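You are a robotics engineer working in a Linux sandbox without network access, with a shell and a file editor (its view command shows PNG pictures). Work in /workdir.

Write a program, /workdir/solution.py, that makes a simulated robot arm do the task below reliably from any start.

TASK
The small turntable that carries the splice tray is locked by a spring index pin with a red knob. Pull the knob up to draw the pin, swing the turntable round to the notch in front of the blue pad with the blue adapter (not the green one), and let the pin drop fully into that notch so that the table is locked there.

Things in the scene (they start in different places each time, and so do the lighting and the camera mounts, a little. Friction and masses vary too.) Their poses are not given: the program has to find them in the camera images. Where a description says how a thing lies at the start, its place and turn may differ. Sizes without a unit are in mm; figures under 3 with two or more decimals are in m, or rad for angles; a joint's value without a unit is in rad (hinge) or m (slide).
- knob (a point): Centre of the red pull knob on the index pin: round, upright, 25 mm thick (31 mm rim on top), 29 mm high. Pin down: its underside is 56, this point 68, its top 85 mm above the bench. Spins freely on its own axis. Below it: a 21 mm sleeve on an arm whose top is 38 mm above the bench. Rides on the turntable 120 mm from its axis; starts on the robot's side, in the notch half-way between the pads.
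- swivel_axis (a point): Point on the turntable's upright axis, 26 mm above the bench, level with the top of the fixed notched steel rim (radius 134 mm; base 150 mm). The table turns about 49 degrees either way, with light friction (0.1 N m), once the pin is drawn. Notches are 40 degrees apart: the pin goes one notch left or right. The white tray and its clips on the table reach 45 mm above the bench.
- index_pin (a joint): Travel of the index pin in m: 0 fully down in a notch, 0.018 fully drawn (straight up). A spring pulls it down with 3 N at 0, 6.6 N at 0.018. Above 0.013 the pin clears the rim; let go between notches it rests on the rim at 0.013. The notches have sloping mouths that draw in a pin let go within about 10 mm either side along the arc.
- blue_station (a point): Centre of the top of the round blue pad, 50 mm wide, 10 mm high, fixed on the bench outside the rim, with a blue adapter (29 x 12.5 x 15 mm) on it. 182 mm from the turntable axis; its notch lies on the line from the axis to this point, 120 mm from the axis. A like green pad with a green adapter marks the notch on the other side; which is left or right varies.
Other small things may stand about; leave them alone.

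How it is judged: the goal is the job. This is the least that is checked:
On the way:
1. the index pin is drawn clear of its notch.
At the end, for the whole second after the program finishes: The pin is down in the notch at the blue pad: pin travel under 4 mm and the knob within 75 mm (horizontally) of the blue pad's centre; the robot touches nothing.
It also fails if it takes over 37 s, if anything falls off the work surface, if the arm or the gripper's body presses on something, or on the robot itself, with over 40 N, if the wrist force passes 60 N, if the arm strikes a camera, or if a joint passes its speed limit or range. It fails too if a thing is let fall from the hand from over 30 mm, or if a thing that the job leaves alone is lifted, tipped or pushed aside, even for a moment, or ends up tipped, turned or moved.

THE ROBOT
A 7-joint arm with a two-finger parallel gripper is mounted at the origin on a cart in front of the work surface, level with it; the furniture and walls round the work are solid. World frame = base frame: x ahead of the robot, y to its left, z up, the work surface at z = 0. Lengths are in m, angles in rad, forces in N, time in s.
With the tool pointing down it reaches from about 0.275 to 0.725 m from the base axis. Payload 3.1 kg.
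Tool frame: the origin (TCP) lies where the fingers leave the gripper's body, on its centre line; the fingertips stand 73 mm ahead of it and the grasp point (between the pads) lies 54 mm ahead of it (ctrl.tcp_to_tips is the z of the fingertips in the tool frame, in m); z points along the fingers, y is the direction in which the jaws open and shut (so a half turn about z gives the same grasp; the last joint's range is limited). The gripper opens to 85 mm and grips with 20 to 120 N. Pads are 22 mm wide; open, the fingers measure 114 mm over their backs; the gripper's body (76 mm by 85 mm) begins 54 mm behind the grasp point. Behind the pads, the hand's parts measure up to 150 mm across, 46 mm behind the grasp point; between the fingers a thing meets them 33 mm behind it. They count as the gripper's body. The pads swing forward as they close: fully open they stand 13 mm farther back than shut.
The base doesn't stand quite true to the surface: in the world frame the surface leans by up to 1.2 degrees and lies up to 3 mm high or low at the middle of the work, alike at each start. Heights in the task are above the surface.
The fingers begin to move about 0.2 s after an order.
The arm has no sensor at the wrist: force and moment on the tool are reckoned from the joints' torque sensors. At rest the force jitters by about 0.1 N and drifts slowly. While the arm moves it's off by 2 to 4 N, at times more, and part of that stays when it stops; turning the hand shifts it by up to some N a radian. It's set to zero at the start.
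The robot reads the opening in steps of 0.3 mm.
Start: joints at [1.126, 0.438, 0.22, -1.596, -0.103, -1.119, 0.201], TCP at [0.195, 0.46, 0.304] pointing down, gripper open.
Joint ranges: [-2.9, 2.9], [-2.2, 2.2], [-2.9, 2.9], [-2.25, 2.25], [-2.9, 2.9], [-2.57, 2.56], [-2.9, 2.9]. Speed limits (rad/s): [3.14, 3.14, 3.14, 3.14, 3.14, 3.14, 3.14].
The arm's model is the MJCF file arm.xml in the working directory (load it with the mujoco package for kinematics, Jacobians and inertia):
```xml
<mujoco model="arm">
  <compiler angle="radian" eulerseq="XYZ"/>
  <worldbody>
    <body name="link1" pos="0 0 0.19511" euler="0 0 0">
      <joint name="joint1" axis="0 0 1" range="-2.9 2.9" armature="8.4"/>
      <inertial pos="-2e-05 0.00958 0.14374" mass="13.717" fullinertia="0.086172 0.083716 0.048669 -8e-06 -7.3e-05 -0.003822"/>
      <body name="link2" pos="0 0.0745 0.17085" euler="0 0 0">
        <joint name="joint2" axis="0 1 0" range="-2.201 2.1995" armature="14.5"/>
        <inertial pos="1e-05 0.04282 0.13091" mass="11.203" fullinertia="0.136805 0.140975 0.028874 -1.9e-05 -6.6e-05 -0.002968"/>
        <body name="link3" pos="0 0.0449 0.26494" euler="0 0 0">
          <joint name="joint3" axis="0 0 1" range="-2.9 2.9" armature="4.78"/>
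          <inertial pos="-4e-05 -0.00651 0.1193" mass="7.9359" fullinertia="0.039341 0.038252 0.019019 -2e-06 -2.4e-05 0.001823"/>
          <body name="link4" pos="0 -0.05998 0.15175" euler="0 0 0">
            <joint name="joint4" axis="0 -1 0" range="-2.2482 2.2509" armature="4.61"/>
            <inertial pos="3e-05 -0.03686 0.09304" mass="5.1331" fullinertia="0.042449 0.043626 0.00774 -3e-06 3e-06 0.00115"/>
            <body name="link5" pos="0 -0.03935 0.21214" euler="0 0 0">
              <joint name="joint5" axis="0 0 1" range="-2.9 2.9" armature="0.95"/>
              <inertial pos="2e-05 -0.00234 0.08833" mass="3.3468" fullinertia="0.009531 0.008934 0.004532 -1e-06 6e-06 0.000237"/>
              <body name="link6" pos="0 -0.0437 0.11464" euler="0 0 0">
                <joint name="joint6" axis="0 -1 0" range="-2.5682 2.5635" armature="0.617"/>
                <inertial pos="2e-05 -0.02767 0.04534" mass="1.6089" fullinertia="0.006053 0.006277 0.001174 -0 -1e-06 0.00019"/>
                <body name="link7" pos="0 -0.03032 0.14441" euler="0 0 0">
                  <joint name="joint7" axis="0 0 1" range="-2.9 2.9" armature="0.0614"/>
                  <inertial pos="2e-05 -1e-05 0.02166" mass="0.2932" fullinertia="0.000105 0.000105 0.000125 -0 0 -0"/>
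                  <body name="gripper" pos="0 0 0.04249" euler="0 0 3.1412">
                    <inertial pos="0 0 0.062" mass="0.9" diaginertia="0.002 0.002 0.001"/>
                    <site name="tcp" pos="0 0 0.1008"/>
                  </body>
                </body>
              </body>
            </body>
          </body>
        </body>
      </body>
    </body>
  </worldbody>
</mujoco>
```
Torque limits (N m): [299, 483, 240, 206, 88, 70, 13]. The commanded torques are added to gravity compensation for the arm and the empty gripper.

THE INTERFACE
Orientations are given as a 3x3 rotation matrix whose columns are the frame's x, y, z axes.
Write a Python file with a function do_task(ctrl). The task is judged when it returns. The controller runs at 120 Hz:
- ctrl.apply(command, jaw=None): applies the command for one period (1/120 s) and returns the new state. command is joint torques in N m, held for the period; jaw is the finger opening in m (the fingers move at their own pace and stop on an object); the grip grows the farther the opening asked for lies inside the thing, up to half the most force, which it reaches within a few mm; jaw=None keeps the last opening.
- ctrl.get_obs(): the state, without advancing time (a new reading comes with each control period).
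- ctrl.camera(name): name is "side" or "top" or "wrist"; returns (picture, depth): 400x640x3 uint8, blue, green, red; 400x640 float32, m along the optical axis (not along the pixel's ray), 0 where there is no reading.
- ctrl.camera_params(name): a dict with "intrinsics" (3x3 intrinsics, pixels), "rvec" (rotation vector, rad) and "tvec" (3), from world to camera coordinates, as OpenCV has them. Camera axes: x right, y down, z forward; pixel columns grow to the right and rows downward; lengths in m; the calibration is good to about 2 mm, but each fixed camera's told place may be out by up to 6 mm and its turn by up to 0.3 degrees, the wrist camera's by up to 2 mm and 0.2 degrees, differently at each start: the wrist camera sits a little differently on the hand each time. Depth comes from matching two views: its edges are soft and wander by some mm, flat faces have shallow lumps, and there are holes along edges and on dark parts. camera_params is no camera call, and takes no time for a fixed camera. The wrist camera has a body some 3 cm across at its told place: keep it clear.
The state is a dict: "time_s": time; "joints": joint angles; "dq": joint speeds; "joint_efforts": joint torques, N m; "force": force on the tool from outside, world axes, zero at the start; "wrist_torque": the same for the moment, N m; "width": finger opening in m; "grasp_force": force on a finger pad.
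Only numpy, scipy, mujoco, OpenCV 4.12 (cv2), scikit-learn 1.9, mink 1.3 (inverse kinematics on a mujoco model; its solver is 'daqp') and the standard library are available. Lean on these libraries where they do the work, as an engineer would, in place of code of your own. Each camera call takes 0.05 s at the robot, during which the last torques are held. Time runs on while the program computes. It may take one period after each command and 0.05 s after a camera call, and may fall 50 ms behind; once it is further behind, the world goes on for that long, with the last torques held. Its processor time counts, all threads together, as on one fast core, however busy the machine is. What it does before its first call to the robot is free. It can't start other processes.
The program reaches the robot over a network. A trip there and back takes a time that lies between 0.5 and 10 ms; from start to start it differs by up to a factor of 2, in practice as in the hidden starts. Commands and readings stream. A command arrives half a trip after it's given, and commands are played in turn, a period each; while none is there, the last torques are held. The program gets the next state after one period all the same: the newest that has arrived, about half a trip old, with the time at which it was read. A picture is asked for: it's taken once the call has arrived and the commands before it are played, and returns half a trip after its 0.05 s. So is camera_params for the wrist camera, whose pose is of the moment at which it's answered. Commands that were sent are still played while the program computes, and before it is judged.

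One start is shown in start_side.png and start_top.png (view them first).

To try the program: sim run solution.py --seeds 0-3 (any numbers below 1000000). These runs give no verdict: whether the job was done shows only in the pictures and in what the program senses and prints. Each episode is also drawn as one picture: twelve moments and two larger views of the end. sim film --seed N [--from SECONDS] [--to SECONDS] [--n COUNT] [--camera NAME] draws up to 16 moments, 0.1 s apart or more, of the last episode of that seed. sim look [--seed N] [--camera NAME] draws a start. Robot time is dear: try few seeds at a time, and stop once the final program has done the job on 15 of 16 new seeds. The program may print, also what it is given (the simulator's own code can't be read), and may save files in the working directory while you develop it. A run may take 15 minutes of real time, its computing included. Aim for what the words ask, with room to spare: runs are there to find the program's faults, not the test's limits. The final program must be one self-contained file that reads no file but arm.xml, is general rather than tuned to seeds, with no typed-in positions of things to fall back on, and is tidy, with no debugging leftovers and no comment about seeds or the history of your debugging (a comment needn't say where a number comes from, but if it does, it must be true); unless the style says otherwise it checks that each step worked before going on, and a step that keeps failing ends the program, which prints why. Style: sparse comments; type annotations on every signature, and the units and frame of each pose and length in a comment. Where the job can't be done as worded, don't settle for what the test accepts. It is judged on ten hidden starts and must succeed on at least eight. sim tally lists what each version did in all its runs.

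View /workdir/start_side.png

View /workdir/start_top.png

```bash
cd /workdir; ls -la; cat arm.xml | head -5; sim --help; nproc
```

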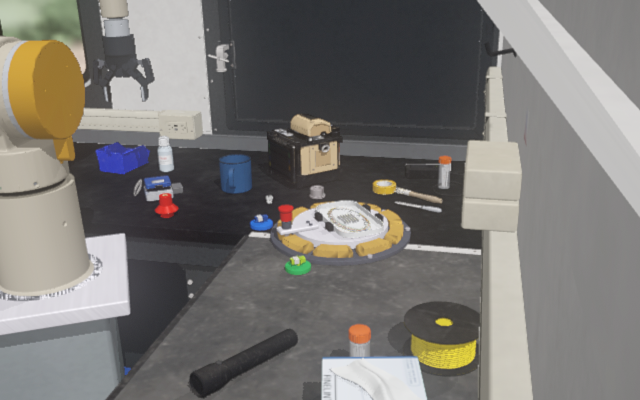

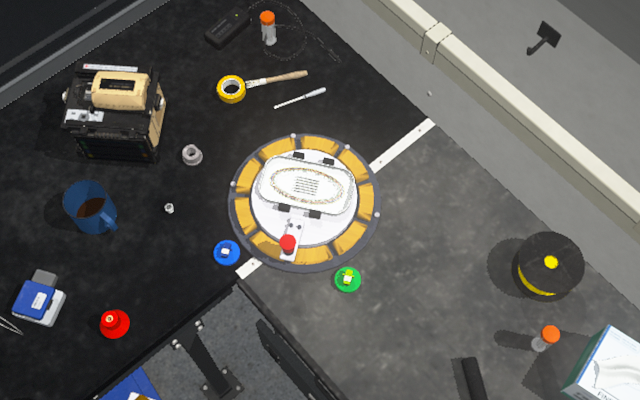

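```text
total 660
drwxr-xr-x  3 agent agent   4096 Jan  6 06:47 .
drwxr-xr-x 23 root  root    4096 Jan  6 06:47 ..
-rw-r--r--  1 agent agent   2438 Jan  1  1970 arm.xml
drwxr-xr-x  2 agent agent   4096 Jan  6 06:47 pics
-rw-r--r--  1 agent agent 289090 Jan  1  1970 start_side.png
-rw-r--r--  1 agent agent 365194 Jan  1  1970 start_top.png
<mujoco model="arm">
  <compiler angle="radian" eulerseq="XYZ"/>
  <worldbody>
    <body name="link1" pos="0 0 0.19511" euler="0 0 0">
      <joint name="joint1" axis="0 0 1" range="-2.9 2.9" armature="8.4"/>
usage: sim [-h] {run,look,film,tally} ...

positional arguments:
  {run,look,film,tally}

options:
  -h, --help            show this help message and exit
4
```

```bash
cd /workdir; sim run --help; sim look --help; sim film --help; ls pics
mkdir -p data; cat > grab.py <<'E'
import numpy as np, pickle, time, os
def do_task(ctrl):
    d={}
    o=ctrl.get_obs(); print(o, ctrl.tcp_to_tips, [a for a in dir(ctrl) if not a.startswith('_')])
    for n in ('top','side','wrist'):
        d[n]=(*ctrl.camera(n), ctrl.camera_params(n)); print(n,d[n][2])
    d['obs']=ctrl.get_obs()
    pickle.dump(d,open(f'data/g{len(os.listdir("data"))}.pkl','wb'))
E
sim run grab.py --seeds 0; ls data
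```

```text
usage: sim run [-h] [--seeds SEEDS] [--film] program

positional arguments:
  program

options:
  -h, --help     show this help message and exit
  --seeds SEEDS
  --film
usage: sim look [-h] [--seed SEED] [--camera CAMERA]

options:
  -h, --help       show this help message and exit
  --seed SEED
  --camera CAMERA
usage: sim film [-h] [--seed SEED] [--from START] [--to STOP] [--n N]
                [--camera CAMERA]

options:
  -h, --help       show this help message and exit
  --seed SEED
  --from START
  --to STOP
  --n N
  --camera CAMERA
seed 0: ran (1.45 s)
  peaks (forces smoothed over 0.04 s; joint_speed as a share of its limit): {'wrist_N': 0.56, 'joint_speed': 0.01}
  printed:
    {'time_s': 0.0, 'joints': array([ 1.12654454,  0.44478388,  0.2206721 , -1.60135635, -0.10168042,
           -1.11936232,  0.20130195]), 'dq': array([-0.00343109, -0.00142229, -0.00282791, -0.00011118,  0.00161089,
            0.00525375,  0.00052067]), 'joint_efforts': array([-1.24533155e+00, -5.97830715e+01, -3.87096546e+00,  2.00297945e+01,
           -1.89782385e+00, -4.10967405e-02,  3.11153268e-02]), 'force': array([0., 0., 0.]), 'wrist_torque': array([-0.00270518, -0.00174981, -0.00406902]), 'grasp_force': 0.0, 'width': 0.085475} 0.0726 ['Unreachable', 'apply', 'camera', 'camera_params', 'get_obs', 'tcp_to_tips']
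    top {'intrinsics': array([[717.82282142,   0.        , 318.10704542],
           [  0.        , 717.82282142, 212.10188058],
           [  0.        ,   0.        ,   1.        ]]), 'rvec': array([ 2.26953373, -1.63770406,  0.31917008]), 'tvec': array([-0.21084065,  0.49353763,  1.18824847])}
    side {'intrinsics': array([[661.63491221,   0.        , 319.31170244],
           [  0.        , 661.63491221, 203.27280991],
           [  0.        ,   0.        ,   1.        ]]), 'rvec': array([ 1.91192351, -0.32221855,  0.16526442]), 'tvec': array([-0.5186068 ,  0.12307719,  1.25394485])}
    wrist {'intrinsics': array([[345.7128671 ,   0.        , 322.55945457],
           [  0.        , 345.7128671 , 198.7021661 ],
           [  0.        ,   0.        ,   1.        ]]), 'rvec': array([-2.75210669,  0.55647169,  0.09484295]), 'tvec': array([-0.00423374,  0.42496313,  0.53980751])}
1 run
g0.pkl
```

```bash
cd /workdir; sim run grab.py --seeds 1-5 | grep -v '^    ' ; cat > v.py <<'E'
import pickle,cv2,numpy as np,mujoco
rows=[]
for i in range(6):
    d=pickle.load(open(f'data/g{i}.pkl','rb'))
    rows.append(np.hstack([d[n][0] for n in ('top','side','wrist')]))
    for n in ('top','side','wrist'):
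        p=d[n][2];R=cv2.Rodrigues(p['rvec'])[0];print(i,n,(-R.T@p['tvec']).round(3),R[2].round(2))
    m=mujoco.MjModel.from_xml_path('arm.xml');dd=mujoco.MjData(m);dd.qpos[:]=d['obs']['joints'];mujoco.mj_forward(m,dd)
    Rt=dd.site_xmat[0].reshape(3,3);pt=dd.site_xpos[0]
    print(pt,Rt.round(2).tolist(),'\ncam in tool',Rt.T@(-R.T@p['tvec']-pt),(Rt.T@R.T).round(3).tolist())
cv2.imwrite('a.png',np.vstack(rows[:3]));cv2.imwrite('b.png',np.vstack(rows[3:]))
E
python v.py
```

View /workdir/a.png

View /workdir/b.png

```text
seed 1: ran (1.45 s)
  peaks (forces smoothed over 0.04 s; joint_speed as a share of its limit): {'wrist_N': 0.56, 'joint_speed': 0.01}
  printed:
seed 2: ran (1.46 s)
  peaks (forces smoothed over 0.04 s; joint_speed as a share of its limit): {'wrist_N': 0.57, 'joint_speed': 0.01}
  printed:
seed 3: ran (1.45 s)
  peaks (forces smoothed over 0.04 s; joint_speed as a share of its limit): {'wrist_N': 0.56, 'joint_speed': 0.01}
  printed:
seed 4: ran (1.54 s, 0.09 s of it while the program computed)
  peaks (forces smoothed over 0.04 s; joint_speed as a share of its limit): {'wrist_N': 0.58, 'joint_speed': 0.01}
  printed:
seed 5: ran (1.45 s)
  peaks (forces smoothed over 0.04 s; joint_speed as a share of its limit): {'wrist_N': 0.56, 'joint_speed': 0.01}
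  printed:
5 run
0 top [ 0.068 -0.21   1.285] [ 0.36  0.13 -0.92]
0 side [ 0.176 -1.238  0.541] [ 0.27  0.89 -0.36]
0 wrist [0.229 0.533 0.368] [-0.13 -0.31 -0.94]
[0.19336561 0.45799407 0.29867024] [[0.39, 0.92, -0.01], [0.92, -0.39, -0.01], [-0.01, -0.0, -1.0]] 
cam in tool [ 0.08223734  0.00374832 -0.0701951 ] [[0.001, -0.947, -0.32], [1.0, 0.0, 0.001], [-0.001, -0.32, 0.947]]
1 top [ 0.054 -0.228  1.31 ] [ 0.36  0.13 -0.93]
1 side [ 0.199 -1.238  0.559] [ 0.26  0.9  -0.35]
1 wrist [0.229 0.533 0.368] [-0.13 -0.31 -0.94]
[0.19336209 0.45799419 0.29866935] [[0.39, 0.92, -0.01], [0.92, -0.39, -0.01], [-0.01, -0.0, -1.0]] 
cam in tool [ 0.08223777  0.00375037 -0.07019512] [[0.001, -0.947, -0.32], [1.0, 0.0, 0.001], [-0.001, -0.32, 0.947]]
2 top [ 0.067 -0.221  1.28 ] [ 0.34  0.13 -0.93]
2 side [ 0.194 -1.233  0.564] [ 0.26  0.89 -0.39]
2 wrist [0.229 0.533 0.368] [-0.13 -0.31 -0.94]
[0.19336586 0.45799302 0.29866971] [[0.39, 0.92, -0.01], [0.92, -0.39, -0.01], [-0.01, -0.0, -1.0]] 
cam in tool [ 0.08223811  0.00374827 -0.07019592] [[0.001, -0.947, -0.32], [1.0, 0.0, 0.001], [-0.001, -0.32, 0.947]]
3 top [ 0.069 -0.229  1.304] [ 0.35  0.13 -0.93]
3 side [ 0.175 -1.241  0.556] [ 0.27  0.89 -0.37]
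3 wrist [0.229 0.533 0.368] [-0.13 -0.31 -0.94]
[0.1933645  0.4579946  0.29867026] [[0.39, 0.92, -0.01], [0.92, -0.39, -0.01], [-0.01, -0.0, -1.0]] 
cam in tool [ 0.08223709  0.00375002 -0.0701952 ] [[0.001, -0.947, -0.32], [1.0, 0.0, 0.001], [-0.001, -0.32, 0.947]]
4 top [ 0.069 -0.223  1.277] [ 0.36  0.12 -0.92]
4 side [ 0.183 -1.232  0.565] [ 0.27  0.89 -0.37]
4 wrist [0.229 0.533 0.368] [-0.13 -0.31 -0.94]
[0.19337469 0.4579867  0.2986659 ] [[0.39, 0.92, -0.01], [0.92, -0.39, -0.01], [-0.01, -0.0, -1.0]] 
cam in tool [ 0.08223692  0.00375032 -0.07019513] [[0.001, -0.947, -0.32], [1.0, 0.0, 0.001], [-0.001, -0.32, 0.947]]
5 top [ 0.044 -0.223  1.307] [ 0.37  0.13 -0.92]
5 side [ 0.204 -1.243  0.55 ] [ 0.24  0.9  -0.36]
5 wrist [0.229 0.533 0.368] [-0.13 -0.31 -0.94]
[0.19336596 0.45799415 0.29867087] [[0.39, 0.92, -0.01], [0.92, -0.39, -0.01], [-0.01, -0.0, -1.0]] 
cam in tool [ 0.08223705  0.00374946 -0.07019511] [[0.001, -0.947, -0.32], [1.0, 0.0, 0.001], [-0.001, -0.32, 0.947]]
```

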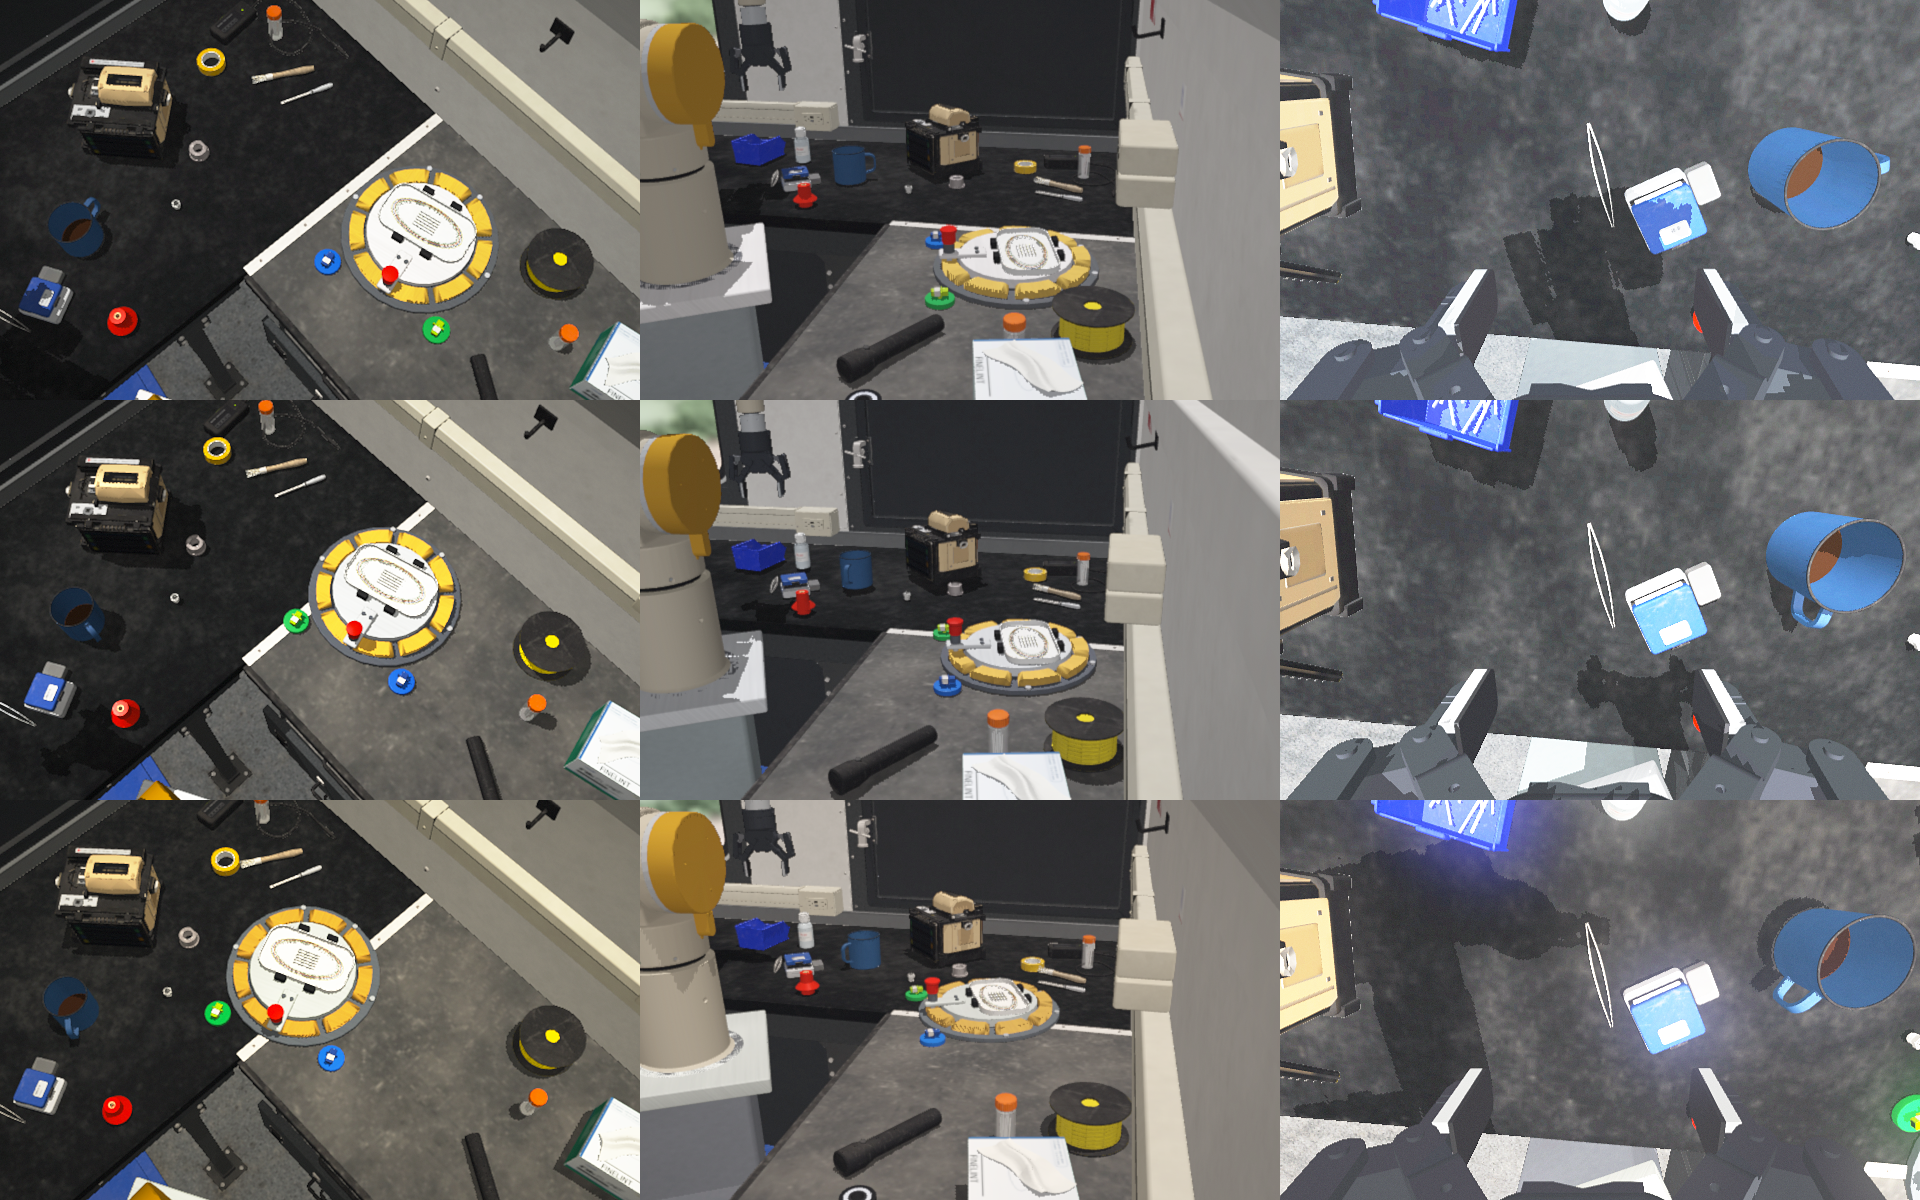

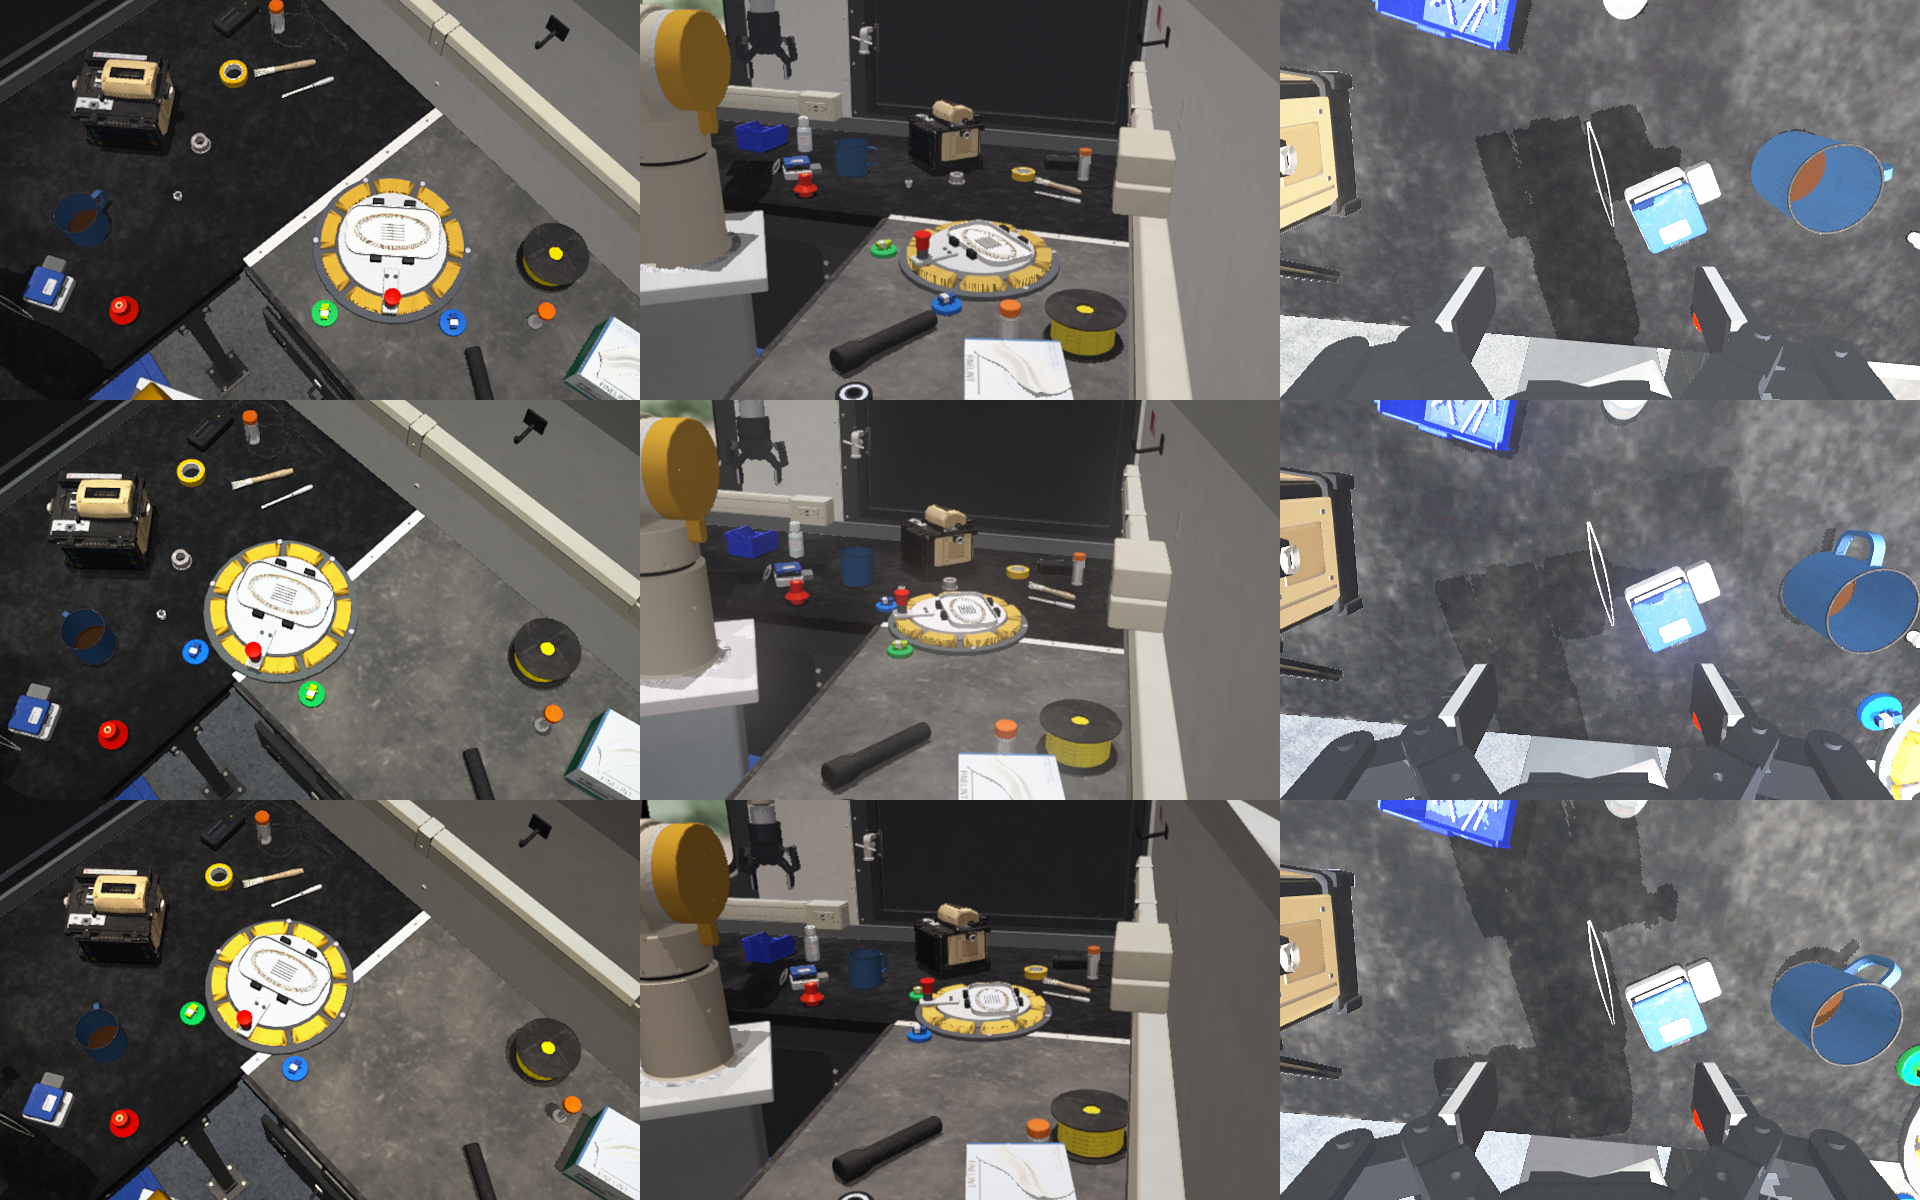

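```bash
cd /workdir; cat > p.py <<'E'
import pickle,cv2,numpy as np
from sklearn.linear_model import RANSACRegressor
for i in range(6):
    d=pickle.load(open(f'data/g{i}.pkl','rb'))
    im,z,p=d['top'];R=cv2.Rodrigues(p['rvec'])[0];K=p['intrinsics']
    v,u=np.mgrid[:400,:640]
    P=(np.stack([u,v,np.ones_like(u)],-1)@np.linalg.inv(K).T*z[...,None]-p['tvec'])@R
    h=cv2.cvtColor(im,cv2.COLOR_BGR2HSV)
    ok=(z>0)&(abs(P[...,2])<.025)&(P[...,0]>.3)&(P[...,0]<.75)&(abs(P[...,1])<.4)
    r=RANSACRegressor(residual_threshold=.004).fit(P[ok][:,:2],P[ok][:,2]);print(i,'plane',r.estimator_.coef_,r.predict([[.5,0]]),r.inlier_mask_.mean())
    for n,m in dict(red=(h[...,0]<7)|(h[...,0]>172),blue=(h[...,0]>92)&(h[...,0]<125),green=(h[...,0]>50)&(h[...,0]<85)).items():
        m=m&(h[...,1]>130)&(h[...,2]>60)
        k,l,s,c=cv2.connectedComponentsWithStats(m.astype('u1'))
        for j in range(1,k):
            if s[j,4]>60:
                q=P[(l==j)&(z>0)]
                if len(q): print('  ',n,s[j,2:],np.median(q,0).round(3),len(q),np.median(h[l==j],0))
E
python p.py
cat > t1.py <<'E'
import numpy as np, mujoco, mink, pickle, os, cv2
from scipy.spatial.transform import Rotation as Rot
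DT=1/120
m=mujoco.MjModel.from_xml_path('arm.xml'); d=mujoco.MjData(m)
def do_task(ctrl):
    o=ctrl.get_obs(); q0=o['joints'].copy()
    cfg=mink.Configuration(m); cfg.update(q0)
    t=mink.FrameTask('tcp','site',1.,.3); po=mink.PostureTask(m,1e-2); 
    def ik(p,yaw):
        R=Rot.from_euler('z',yaw).as_matrix()@np.diag([1,-1,-1])
        t.set_target(mink.SE3.from_rotation_and_translation(mink.SO3.from_matrix(R),np.array(p)))
        for _ in range(60):
            po.set_target(cfg.q); cfg.integrate_inplace(mink.solve_ik(cfg,[t,po],1.,'daqp',1e-2),.3)
        return cfg.q
    qs=[]
    for a in np.linspace(1.1,-.3,8): q=ik([.42*np.cos(a),.42*np.sin(a),.25],a*.9+.2)
    K=pickle.load(open('tgt.pkl','rb'))
    qs=[ik([K[0],K[1],.24],K[2]),ik([K[0],K[1],.19],K[2]),ik([K[0]+.03,K[1]+.07,.19],K[2])]
    print(qs)
    log=[];ims=[];M=np.zeros((7,7));I=np.zeros(7)
    for q1,T in zip(qs,(3,1,2)):
        for k in range(int((T+1)/DT)):
            s=min(1,k*DT/T); dq=q1-q0
            qr=q0+dq*(10*s**3-15*s**4+6*s**5); vr=dq*30*s*s*(1-s)**2/T; ar=dq*60*s*(1-s)*(1-2*s)/T**2
            d.qpos[:]=o['joints'];d.qvel[:]=0;mujoco.mj_forward(m,d);g=d.qfrc_bias.copy();d.qvel[:]=vr;mujoco.mj_forward(m,d);mujoco.mj_fullM(m,d,M) if False else None
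            for j in range(7): mujoco.mj_mulM(m,d,M[j],np.eye(7)[j])
            e=qr-o['joints']; w=20
            I+=e*DT
            fb=M@(w*w*e+2*.8*w*(vr-o['dq'])+w*w*3*I)
            tau=M@ar+d.qfrc_bias-g+fb
            o=ctrl.apply(tau)
            log.append(np.r_[o['time_s'],qr,vr,o['joints'],o['dq'],fb,o['force']])
        q0=q1
        ims.append((*ctrl.camera('wrist'),ctrl.camera_params('wrist'),ctrl.get_obs())); o=ctrl.get_obs()
    pickle.dump((np.array(log),ims,ctrl.camera('top')),open('data/t1.pkl','wb'))
E
```

```text
0 plane [-0.01613568 -0.0047909 ] [-0.0014256] 0.49513014273719563
   red [ 17  19 246] [ 0.469 -0.199  0.074] 229 [  2. 254. 244.]
   red [ 31  30 696] [0.25  0.229 0.02 ] 653 [  2. 248. 194.]
   blue [ 15  20 123] [0.436 0.372 0.026] 70 [107. 139. 116.]
   blue [ 41  37 783] [0.399 0.411 0.05 ] 735 [106. 157.  66.]
   blue [ 45  38 695] [0.362 0.35  0.041] 662 [106. 157.  66.]
   blue [ 27  26 499] [ 0.48  -0.081  0.005] 497 [107. 221. 230.]
   blue [ 43  40 904] [0.244 0.39  0.042] 887 [111. 167.  83.]
   blue [33 58 89] [ 0.448 -0.575  0.075] 82 [106. 157. 185.]
   blue [ 64  36 976] [ 0.2    0.345 -0.633] 453 [112. 169. 154.]
   green [ 28  28 454] [ 0.416 -0.304  0.008] 453 [ 69. 217. 188.]
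   green [ 42  60 276] [ 0.43  -0.564  0.037] 247 [ 78. 174.  83.]
1 plane [-0.00624055  0.01676019] [0.00527421] 0.4889857972789319
   red [ 16  19 226] [ 0.516 -0.126  0.07 ] 217 [  2.  252.5 245. ]
   red [ 29  29 605] [0.249 0.225 0.034] 579 [  2. 251. 172.]
   blue [ 24  19 243] [0.435 0.404 0.047] 236 [106. 156.  62.]
   blue [ 19  19 141] [0.376 0.35  0.053] 140 [106. 150.  78.]
   blue [12 11 62] [0.37  0.374 0.055] 59 [106. 156.  61.]
   blue [ 27  26 504] [ 0.461 -0.235  0.015] 502 [108.  214.  231.5]
   blue [ 41  39 859] [0.244 0.39  0.045] 821 [111. 171. 201.]
   blue [32 56 80] [ 0.447 -0.571  0.081] 73 [106.  155.5 203. ]
   blue [  73   44 1232] [ 0.179  0.373 -0.626] 646 [112. 174. 173.]
   green [ 26  26 380] [ 0.519 -0.011  0.012] 379 [ 69. 201. 206.]
   green [ 40  60 242] [ 0.433 -0.562  0.033] 238 [ 78. 176.  96.]
   green [52 32 64] [ 0.377 -0.599  0.022] 64 [ 79. 163.  68.]
2 plane [-0.01221043  0.01201407] [-0.00666809] 0.4974997448719257
   red [ 17  19 241] [0.488 0.015 0.066] 233 [  2. 255. 253.]
   red [ 31  30 685] [0.24  0.234 0.028] 660 [  1. 255. 227.]
   blue [ 42  36 796] [0.423 0.428 0.043] 761 [105. 155.  70.]
   blue [ 44  47 723] [0.384 0.365 0.039] 675 [105. 154.  70.]
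   blue [ 27  27 501] [ 0.453 -0.1    0.005] 500 [106. 218. 243.]
   blue [ 43  40 897] [0.233 0.398 0.037] 831 [111. 166. 166.]
   blue [32 58 81] [ 0.448 -0.57   0.064] 78 [105. 154. 195.]
   blue [  81   49 1457] [ 0.172  0.378 -0.636] 772 [111. 162. 150.]
   green [ 27  27 423] [0.475 0.13  0.003] 421 [ 69. 236. 209.]
   green [ 40  60 264] [ 0.428 -0.559  0.013] 264 [ 77. 169.  66.]
   green [55 35 83] [ 0.367 -0.594  0.011] 83 [ 77. 157.  67.]
3 plane [-0.02714962 -0.0024143 ] [-0.00498125] 0.4953342618384401
   red [ 18  19 249] [ 0.418 -0.227  0.066] 226 [  2. 241. 242.]
   red [ 30  29 662] [0.244 0.223 0.03 ] 661 [  2. 255. 202.]
   blue [ 33  21 332] [0.412 0.395 0.033] 330 [107. 159.  63.]
   blue [ 32  17 255] [0.346 0.354 0.019] 186 [107. 156.  62.]
   blue [ 42  39 869] [0.238 0.387 0.038] 852 [112. 172. 164.]
   blue [ 28  27 531] [ 0.428 -0.344  0.005] 526 [108. 206. 226.]
   blue [35 57 99] [ 0.447 -0.579  0.074] 75 [106. 160. 189.]
   blue [  82   48 1498] [ 0.161  0.369 -0.635] 852 [112. 169. 152.]
   green [ 27  27 432] [ 0.364 -0.121  0.008] 431 [ 70. 208. 222.]
4 plane [-0.01092281  0.00873357] [-0.01001387] 0.4875849368133613
   red [ 17  19 242] [0.445 0.027 0.067] 230 [  2. 253. 251.]
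   red [ 30  31 694] [0.241 0.228 0.023] 662 [  1. 255. 205.]
   blue [ 23  16 129] [0.438 0.348 0.043] 128 [106. 171.  61.]
   blue [ 27  27 517] [0.435 0.146 0.002] 513 [106. 225. 244.]
   blue [ 42  39 911] [0.234 0.391 0.035] 859 [111. 176. 163.]
   blue [ 31  59 106] [ 0.435 -0.571  0.067] 85 [106. 163. 219.]
   blue [ 46  25 588] [ 0.208  0.346 -0.646] 408 [112. 177. 145.]
   green [ 27  26 421] [ 0.411 -0.089  0.003] 420 [ 70. 224. 226.]
5 plane [-0.0310333   0.00989998] [-0.00083725] 0.4640426837097165
   red [ 15  19 220] [0.486 0.073 0.07 ] 208 [  2. 255. 251.]
   red [ 30  30 657] [0.244 0.226 0.025] 645 [  1. 255. 225.]
   blue [ 26  25 467] [ 0.438 -0.038  0.008] 464 [106. 213. 249.]
   blue [ 42  38 850] [0.239 0.387 0.041] 835 [111. 171. 164.]
   blue [31 57 86] [ 0.447 -0.575  0.073] 84 [106. 153. 211.]
   blue [ 57  34 804] [ 0.192  0.361 -0.627] 331 [112. 183. 146.]
   green [ 27  25 387] [0.49  0.187 0.008] 386 [ 71. 238. 228.]
```

```bash
cd /workdir; python -c "import pickle;pickle.dump((.469,-.199,-.29),open('tgt.pkl','wb'))"; sim run t1.py --seeds 0; cat > v2.py <<'E'
import pickle,cv2,numpy as np
np.set_printoptions(precision=2,suppress=True,linewidth=200)
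L,ims,top=pickle.load(open('data/t1.pkl','rb'))
for r in L[::24]: print(r[0].round(2),'e mrad',(r[1:8]-r[15:22])*1e3,'v',r[8:15],'fb',r[29:36],'F',r[36:])
print(np.std(L[-40:,22:29],0)*1e3,np.std(L[-40:,15:22],0)*1e3,np.std(L[-40:,29:36],0))
rows=[]
for im,z,p,o in ims:
    R=cv2.Rodrigues(p['rvec'])[0];K=p['intrinsics'];v,u=np.mgrid[:400,:640]
    P=(np.stack([u,v,np.ones_like(u)],-1)@np.linalg.inv(K).T*z[...,None]-p['tvec'])@R
    c=cv2.applyColorMap(np.clip((P[...,2]+.01)/.11*255,0,255).astype('u1'),cv2.COLORMAP_TURBO);c[z==0]=0
    rows.append(np.hstack([im,c]))
cv2.imwrite('a.png',np.vstack(rows))
E
python v2.py
```

View /workdir/a.png

```text
seed 0: ran (10.63 s, 0.12 s of it while the program computed)
  peaks (forces smoothed over 0.04 s; joint_speed as a share of its limit): {'wrist_N': 0.73, 'joint_speed': 0.26}
  printed:
    [array([-0.16656603,  0.68335246, -0.21442332, -1.46872087,  0.15966574,
           -1.00663432, -0.12936343]), array([-0.173069  ,  0.75341007, -0.20334762, -1.51731682,  0.17887291,
           -0.88912873, -0.14538435]), array([-0.02653352,  0.76502505, -0.2051578 , -1.49412333,  0.18094994,
           -0.90105352,  0.00177733])]
seed 0 drawn, picture: /workdir/pics/film_7_0.png
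1 run
0.13 e mrad [ 0.04 -0.02  0.03  0.01  0.01  0.    0.  ] v [-0.  0. -0.  0.  0.  0. -0.] fb [ 1.27  0.8   0.66 -0.03 -0.02 -0.11 -0.  ] F [ 0.08 -0.17 -0.03]
0.33 e mrad [-2.51  0.67 -1.43  0.38  0.61  0.27 -0.88] v [-0.05  0.01 -0.02  0.01  0.01  0.   -0.01] fb [-20.63  11.22  -8.27   1.05   0.23   0.03  -0.06] F [-0.86 -0.14 -0.04]
0.53 e mrad [-0.55  2.59 -1.58  2.47  4.96  2.12 -6.35] v [-0.17  0.03 -0.06  0.02  0.03  0.02 -0.04] fb [-17.9   29.25  -8.21   8.53   3.41   1.21  -0.3 ] F [-1.68  0.5  -0.76]
0.73 e mrad [  1.58   1.01  -0.3    2.31   5.51   6.45 -16.29] v [-0.33  0.06 -0.11  0.03  0.07  0.03 -0.08] fb [-19.56  26.22  -8.87   9.91   3.73   3.39  -0.67] F [-0.52  1.91 -1.73]
0.93 e mrad [ 3.29 -0.19  0.81  0.75  2.06  5.41 -9.25] v [-0.49  0.09 -0.17  0.05  0.1   0.04 -0.13] fb [-21.51  27.47  -9.04   9.4    3.77   3.42  -0.63] F [-0.46  0.81 -0.95]
1.13 e mrad [ 4.63 -0.65  1.49 -0.02  0.42  1.98 -3.41] v [-0.64  0.12 -0.21  0.07  0.13  0.06 -0.16] fb [-23.53  28.39  -9.06   9.27   3.91   3.29  -0.64] F [ 0.21  1.72 -1.63]
1.33 e mrad [ 5.78 -1.    1.88 -0.3  -0.39  0.51 -0.63] v [-0.74  0.14 -0.25  0.08  0.15  0.06 -0.19] fb [-24.64  26.35  -9.32  10.13   3.99   3.29  -0.64] F [0.27 0.81 0.29]
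1.53 e mrad [ 6.32 -1.17  2.06 -0.5  -0.93 -0.09  0.59] v [-0.8   0.15 -0.27  0.08  0.16  0.07 -0.2 ] fb [-24.48  28.64  -9.49   9.47   3.98   3.34  -0.65] F [ 0.81  0.37 -0.18]
1.73 e mrad [ 6.46 -1.15  2.07 -0.61 -1.18 -0.36  1.19] v [-0.8   0.15 -0.27  0.08  0.16  0.07 -0.2 ] fb [-25.45  27.63  -9.32   9.99   3.91   3.37  -0.65] F [ 3.39 -0.03 -1.86]
1.93 e mrad [ 6.28 -1.11  2.05 -0.56 -1.2  -0.6   1.5 ] v [-0.74  0.14 -0.25  0.08  0.15  0.06 -0.19] fb [-24.54  28.55  -8.79  10.33   3.99   3.3   -0.65] F [ 4.24 -0.99 -1.16]
2.13 e mrad [ 5.5  -0.93  1.72 -0.53 -1.19 -0.53  1.53] v [-0.64  0.12 -0.21  0.07  0.13  0.06 -0.16] fb [-22.43  29.49  -8.86   9.94   3.89   3.3   -0.64] F [ 3.18 -1.48 -3.16]
2.33 e mrad [ 4.45 -0.78  1.39 -0.4  -1.   -0.46  1.54] v [-0.49  0.09 -0.17  0.05  0.1   0.04 -0.13] fb [-21.54  24.94  -8.92   9.79   3.86   3.3   -0.63] F [ 3.05 -2.7  -1.57]
2.53 e mrad [ 3.11 -0.52  0.92 -0.38 -0.87 -0.37  1.44] v [-0.33  0.06 -0.11  0.03  0.07  0.03 -0.08] fb [-20.43  27.75  -8.89   9.25   3.67   3.2   -0.61] F [ 3.21 -3.97 -1.  ]
2.73 e mrad [ 1.85 -0.3   0.46 -0.31 -0.64 -0.23  1.17] v [-0.17  0.03 -0.06  0.02  0.03  0.02 -0.04] fb [-17.44  26.77  -8.61   8.85   3.72   3.31  -0.6 ] F [ 3.85 -4.28 -1.92]
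2.93 e mrad [ 0.82 -0.13  0.18 -0.14 -0.4  -0.09  0.89] v [-0.05  0.01 -0.02  0.01  0.01  0.   -0.01] fb [-16.88  27.27  -8.01   9.2    3.67   3.29  -0.58] F [ 4.3  -3.86 -1.16]
3.13 e mrad [ 0.33 -0.03 -0.04 -0.04 -0.25 -0.05  0.66] v [-0.  0. -0.  0.  0.  0. -0.] fb [-17.44  27.27  -8.8    9.5    3.54   3.29  -0.58] F [ 4.78 -3.45 -1.41]
3.33 e mrad [ 0.4  -0.03 -0.05 -0.04 -0.25 -0.05  0.66] v [-0.  0. -0.  0.  0.  0. -0.] fb [-15.2   26.01  -8.48   9.31   3.5    3.26  -0.57] F [ 4.77 -3.53 -1.28]
3.53 e mrad [ 0.41 -0.03 -0.04 -0.04 -0.25 -0.05  0.66] v [-0.  0. -0.  0.  0.  0. -0.] fb [-14.39  25.37  -8.36   9.18   3.52   3.23  -0.56] F [ 4.68 -3.47 -1.17]
3.73 e mrad [ 0.42 -0.03 -0.04 -0.04 -0.24 -0.05  0.66] v [-0.  0. -0.  0.  0.  0. -0.] fb [-13.02  27.56  -7.62   8.73   3.49   3.27  -0.55] F [ 4.66 -3.52 -1.25]
3.93 e mrad [ 0.42 -0.02 -0.04 -0.04 -0.25 -0.05  0.66] v [-0.  0. -0.  0.  0.  0. -0.] fb [-12.32  26.35  -8.51   9.18   3.25   3.23  -0.55] F [ 4.62 -3.56 -1.31]
4.18 e mrad [ 0.41 -0.02 -0.04 -0.04 -0.24 -0.05  0.66] v [-0.  0.  0. -0.  0.  0. -0.] fb [-10.94  26.37  -8.72   8.99   3.22   3.24  -0.53] F [ 4.63 -3.56 -1.25]
4.38 e mrad [ 0.02 -0.57  0.67 -2.95  0.58  0.13 -0.27] v [-0.    0.05  0.01 -0.04  0.01  0.09 -0.01] fb [-13.28  29.54  -5.16  -5.11   3.98   3.23  -0.58] F [ 3.2  -4.36 -1.15]
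4.58 e mrad [-1.18 -1.5   3.36 -5.2  -0.73 -0.26 -2.89] v [-0.01  0.12  0.02 -0.08  0.03  0.2  -0.03] fb [-16.92  28.76   5.73 -10.08   3.71   3.48  -0.62] F [ 3.85 -4.79  0.39]
4.78 e mrad [-0.76 -1.27  4.17 -2.17 -0.87 -0.95 -0.02] v [-0.01  0.12  0.02 -0.08  0.03  0.2  -0.03] fb [-16.05  27.81   8.61  -9.63   3.73   3.36  -0.59] F [ 2.68 -5.01 -0.15]
4.98 e mrad [-0.19 -0.49  1.97 -0.87 -0.35 -0.6   0.2 ] v [-0.    0.05  0.01 -0.04  0.01  0.09 -0.01] fb [-15.5   26.96   7.84  -9.11   3.55   3.33  -0.59] F [ 2.46 -4.85 -0.88]
5.18 e mrad [-0.11  0.02  0.9  -0.4  -0.2  -0.26  0.26] v [-0.  0.  0. -0.  0.  0. -0.] fb [-16.93  27.95   8.14  -9.51   3.57   3.2   -0.58] F [ 2.28 -5.09 -0.21]
5.38 e mrad [-0.1   0.06  0.39 -0.1  -0.19 -0.29  0.26] v [-0.  0.  0. -0.  0.  0. -0.] fb [-16.87  26.05   8.23  -9.48   3.52   3.25  -0.58] F [ 2.42 -5.12 -0.14]
5.58 e mrad [-0.09  0.06  0.2  -0.1  -0.19 -0.29  0.26] v [-0.  0.  0. -0.  0.  0. -0.] fb [-17.78  29.05   7.88  -9.6    3.44   3.16  -0.58] F [ 2.36 -5.28 -0.28]
5.78 e mrad [-0.09  0.06  0.21 -0.09 -0.19 -0.29  0.26] v [-0.  0.  0. -0.  0.  0. -0.] fb [-17.27  28.29   8.79  -9.37   3.39   3.1   -0.57] F [ 2.36 -5.29 -0.24]
5.98 e mrad [-0.09  0.06  0.21 -0.09 -0.19 -0.29  0.26] v [-0.  0.  0. -0.  0.  0. -0.] fb [-16.34  29.03   8.58  -9.76   3.36   3.07  -0.57] F [ 2.27 -5.28 -0.25]
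6.23 e mrad [-0.09  0.06  0.21 -0.09 -0.19 -0.29  0.26] v [ 0.  0. -0.  0.  0. -0.  0.] fb [-16.56  29.12   9.56  -9.83   3.36   2.97  -0.57] F [ 2.32 -5.26 -0.24]
6.43 e mrad [ 1.15  0.06 -0.49  0.07 -0.17 -0.4   1.52] v [ 0.02  0.   -0.    0.    0.   -0.    0.02] fb [-4.34 26.98  6.95 -8.84  3.47  2.95 -0.49] F [ 2.44 -5.31 -0.05]
6.63 e mrad [ 5.54 -0.11 -1.2   1.28  0.01 -0.98  8.78] v [ 0.06  0.   -0.    0.01  0.   -0.    0.06] fb [19.94 28.28  7.99 -4.72  3.73  2.66 -0.16] F [ 1.88 -5.81 -0.34]
6.83 e mrad [ 2.42  0.15 -1.59  3.68  0.17 -2.24 24.26] v [ 0.1   0.01 -0.    0.02  0.   -0.01  0.1 ] fb [16.8  28.7   5.43  5.06  3.72  2.19  0.55] F [ 1.43 -5.04 -1.82]
7.03 e mrad [ 0.45  0.2  -1.92  4.79  0.47 -4.07 23.48] v [ 0.13  0.01 -0.    0.02  0.   -0.01  0.13] fb [17.08 25.89  1.27  9.41  3.69  1.26  0.66] F [ 1.31 -5.31 -2.09]
7.23 e mrad [-0.35  0.03 -2.27  2.27  0.85 -6.25 10.18] v [ 0.14  0.01 -0.    0.02  0.   -0.01  0.14] fb [17.63 28.44 -1.58  8.78  4.   -0.29  0.63] F [ 2.27 -3.88 -1.24]
7.43 e mrad [-0.54  0.12 -2.65  1.08  0.61 -8.41  3.35] v [ 0.13  0.01 -0.    0.02  0.   -0.01  0.13] fb [17.79 26.82 -6.31  9.32  3.75 -2.07  0.63] F [ 2.97 -6.15 -1.78]
7.63 e mrad [ -0.42  -0.02  -2.75   0.62  -0.44 -10.16   0.64] v [ 0.1   0.01 -0.    0.02  0.   -0.01  0.1 ] fb [16.82 27.52 -8.05  9.67  3.6  -3.81  0.62] F [ 4.39 -4.68 -1.81]
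7.83 e mrad [-0.4  -0.01 -1.18  0.17 -0.25 -4.74 -0.33] v [ 0.06  0.   -0.    0.01  0.   -0.    0.06] fb [15.68 26.06 -8.16  9.16  3.58 -3.24  0.6 ] F [ 4.86 -4.46 -1.64]
8.03 e mrad [-0.12  0.01 -0.42  0.04 -0.13 -2.   -0.64] v [ 0.02  0.   -0.    0.    0.   -0.    0.02] fb [17.07 25.93 -8.56  9.02  3.64 -3.24  0.59] F [ 5.   -4.71 -1.53]
8.23 e mrad [-0.09  0.01 -0.08  0.03 -0.11 -0.82 -0.54] v [ 0.  0. -0.  0.  0. -0.  0.] fb [16.34 27.32 -7.42  9.39  3.64 -3.25  0.59] F [ 5.2  -4.6  -1.35]
8.43 e mrad [-0.07  0.   -0.08  0.03 -0.11 -0.33 -0.54] v [ 0.  0. -0.  0.  0. -0.  0.] fb [17.02 27.61 -7.16  9.42  3.6  -3.23  0.57] F [ 5.02 -4.66 -1.26]
8.63 e mrad [-0.07  0.   -0.08  0.03 -0.11 -0.17 -0.54] v [ 0.  0. -0.  0.  0. -0.  0.] fb [17.14 26.63 -7.78  9.09  3.46 -3.35  0.57] F [ 5.19 -4.58 -1.34]
8.83 e mrad [-0.07  0.   -0.08  0.03 -0.11 -0.17 -0.54] v [ 0.  0. -0.  0.  0. -0.  0.] fb [15.54 26.68 -8.12  8.91  3.46 -3.39  0.56] F [ 5.15 -4.6  -1.24]
9.03 e mrad [-0.07  0.   -0.07  0.03 -0.11 -0.17 -0.54] v [ 0.  0. -0.  0.  0. -0.  0.] fb [15.68 28.46 -8.88  9.51  3.5  -3.34  0.55] F [ 5.21 -4.58 -1.21]
[1.64 1.68 2.04 1.62 1.97 1.67 1.79] [0. 0. 0. 0. 0. 0. 0.] [0.62 1.02 0.38 0.3  0.06 0.04 0.01]
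```

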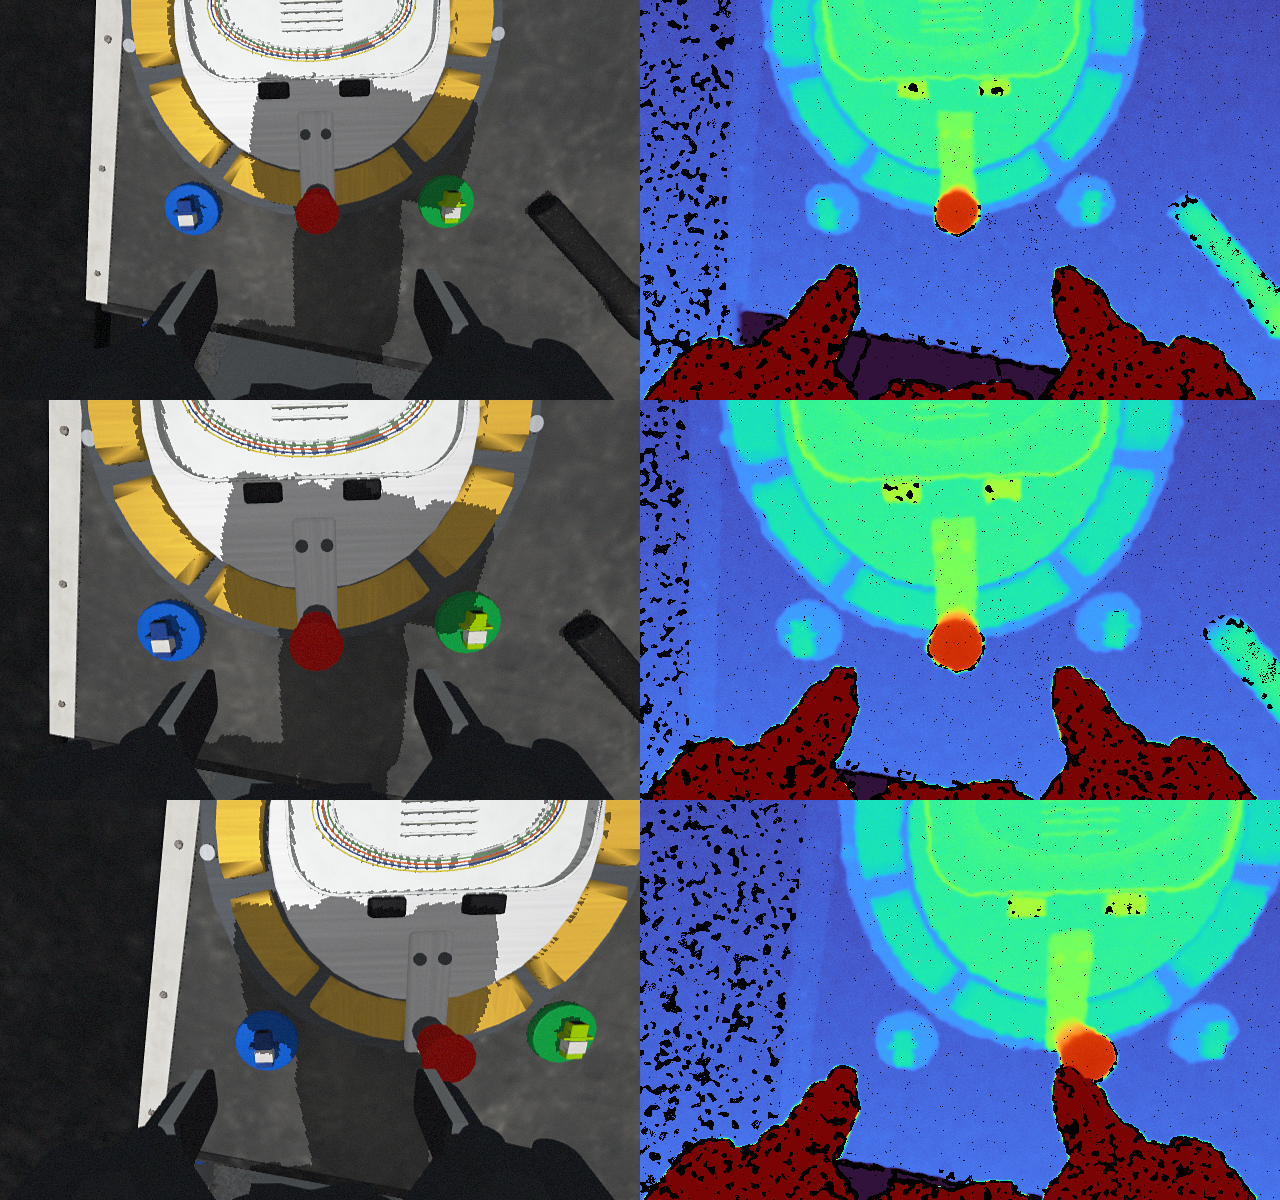

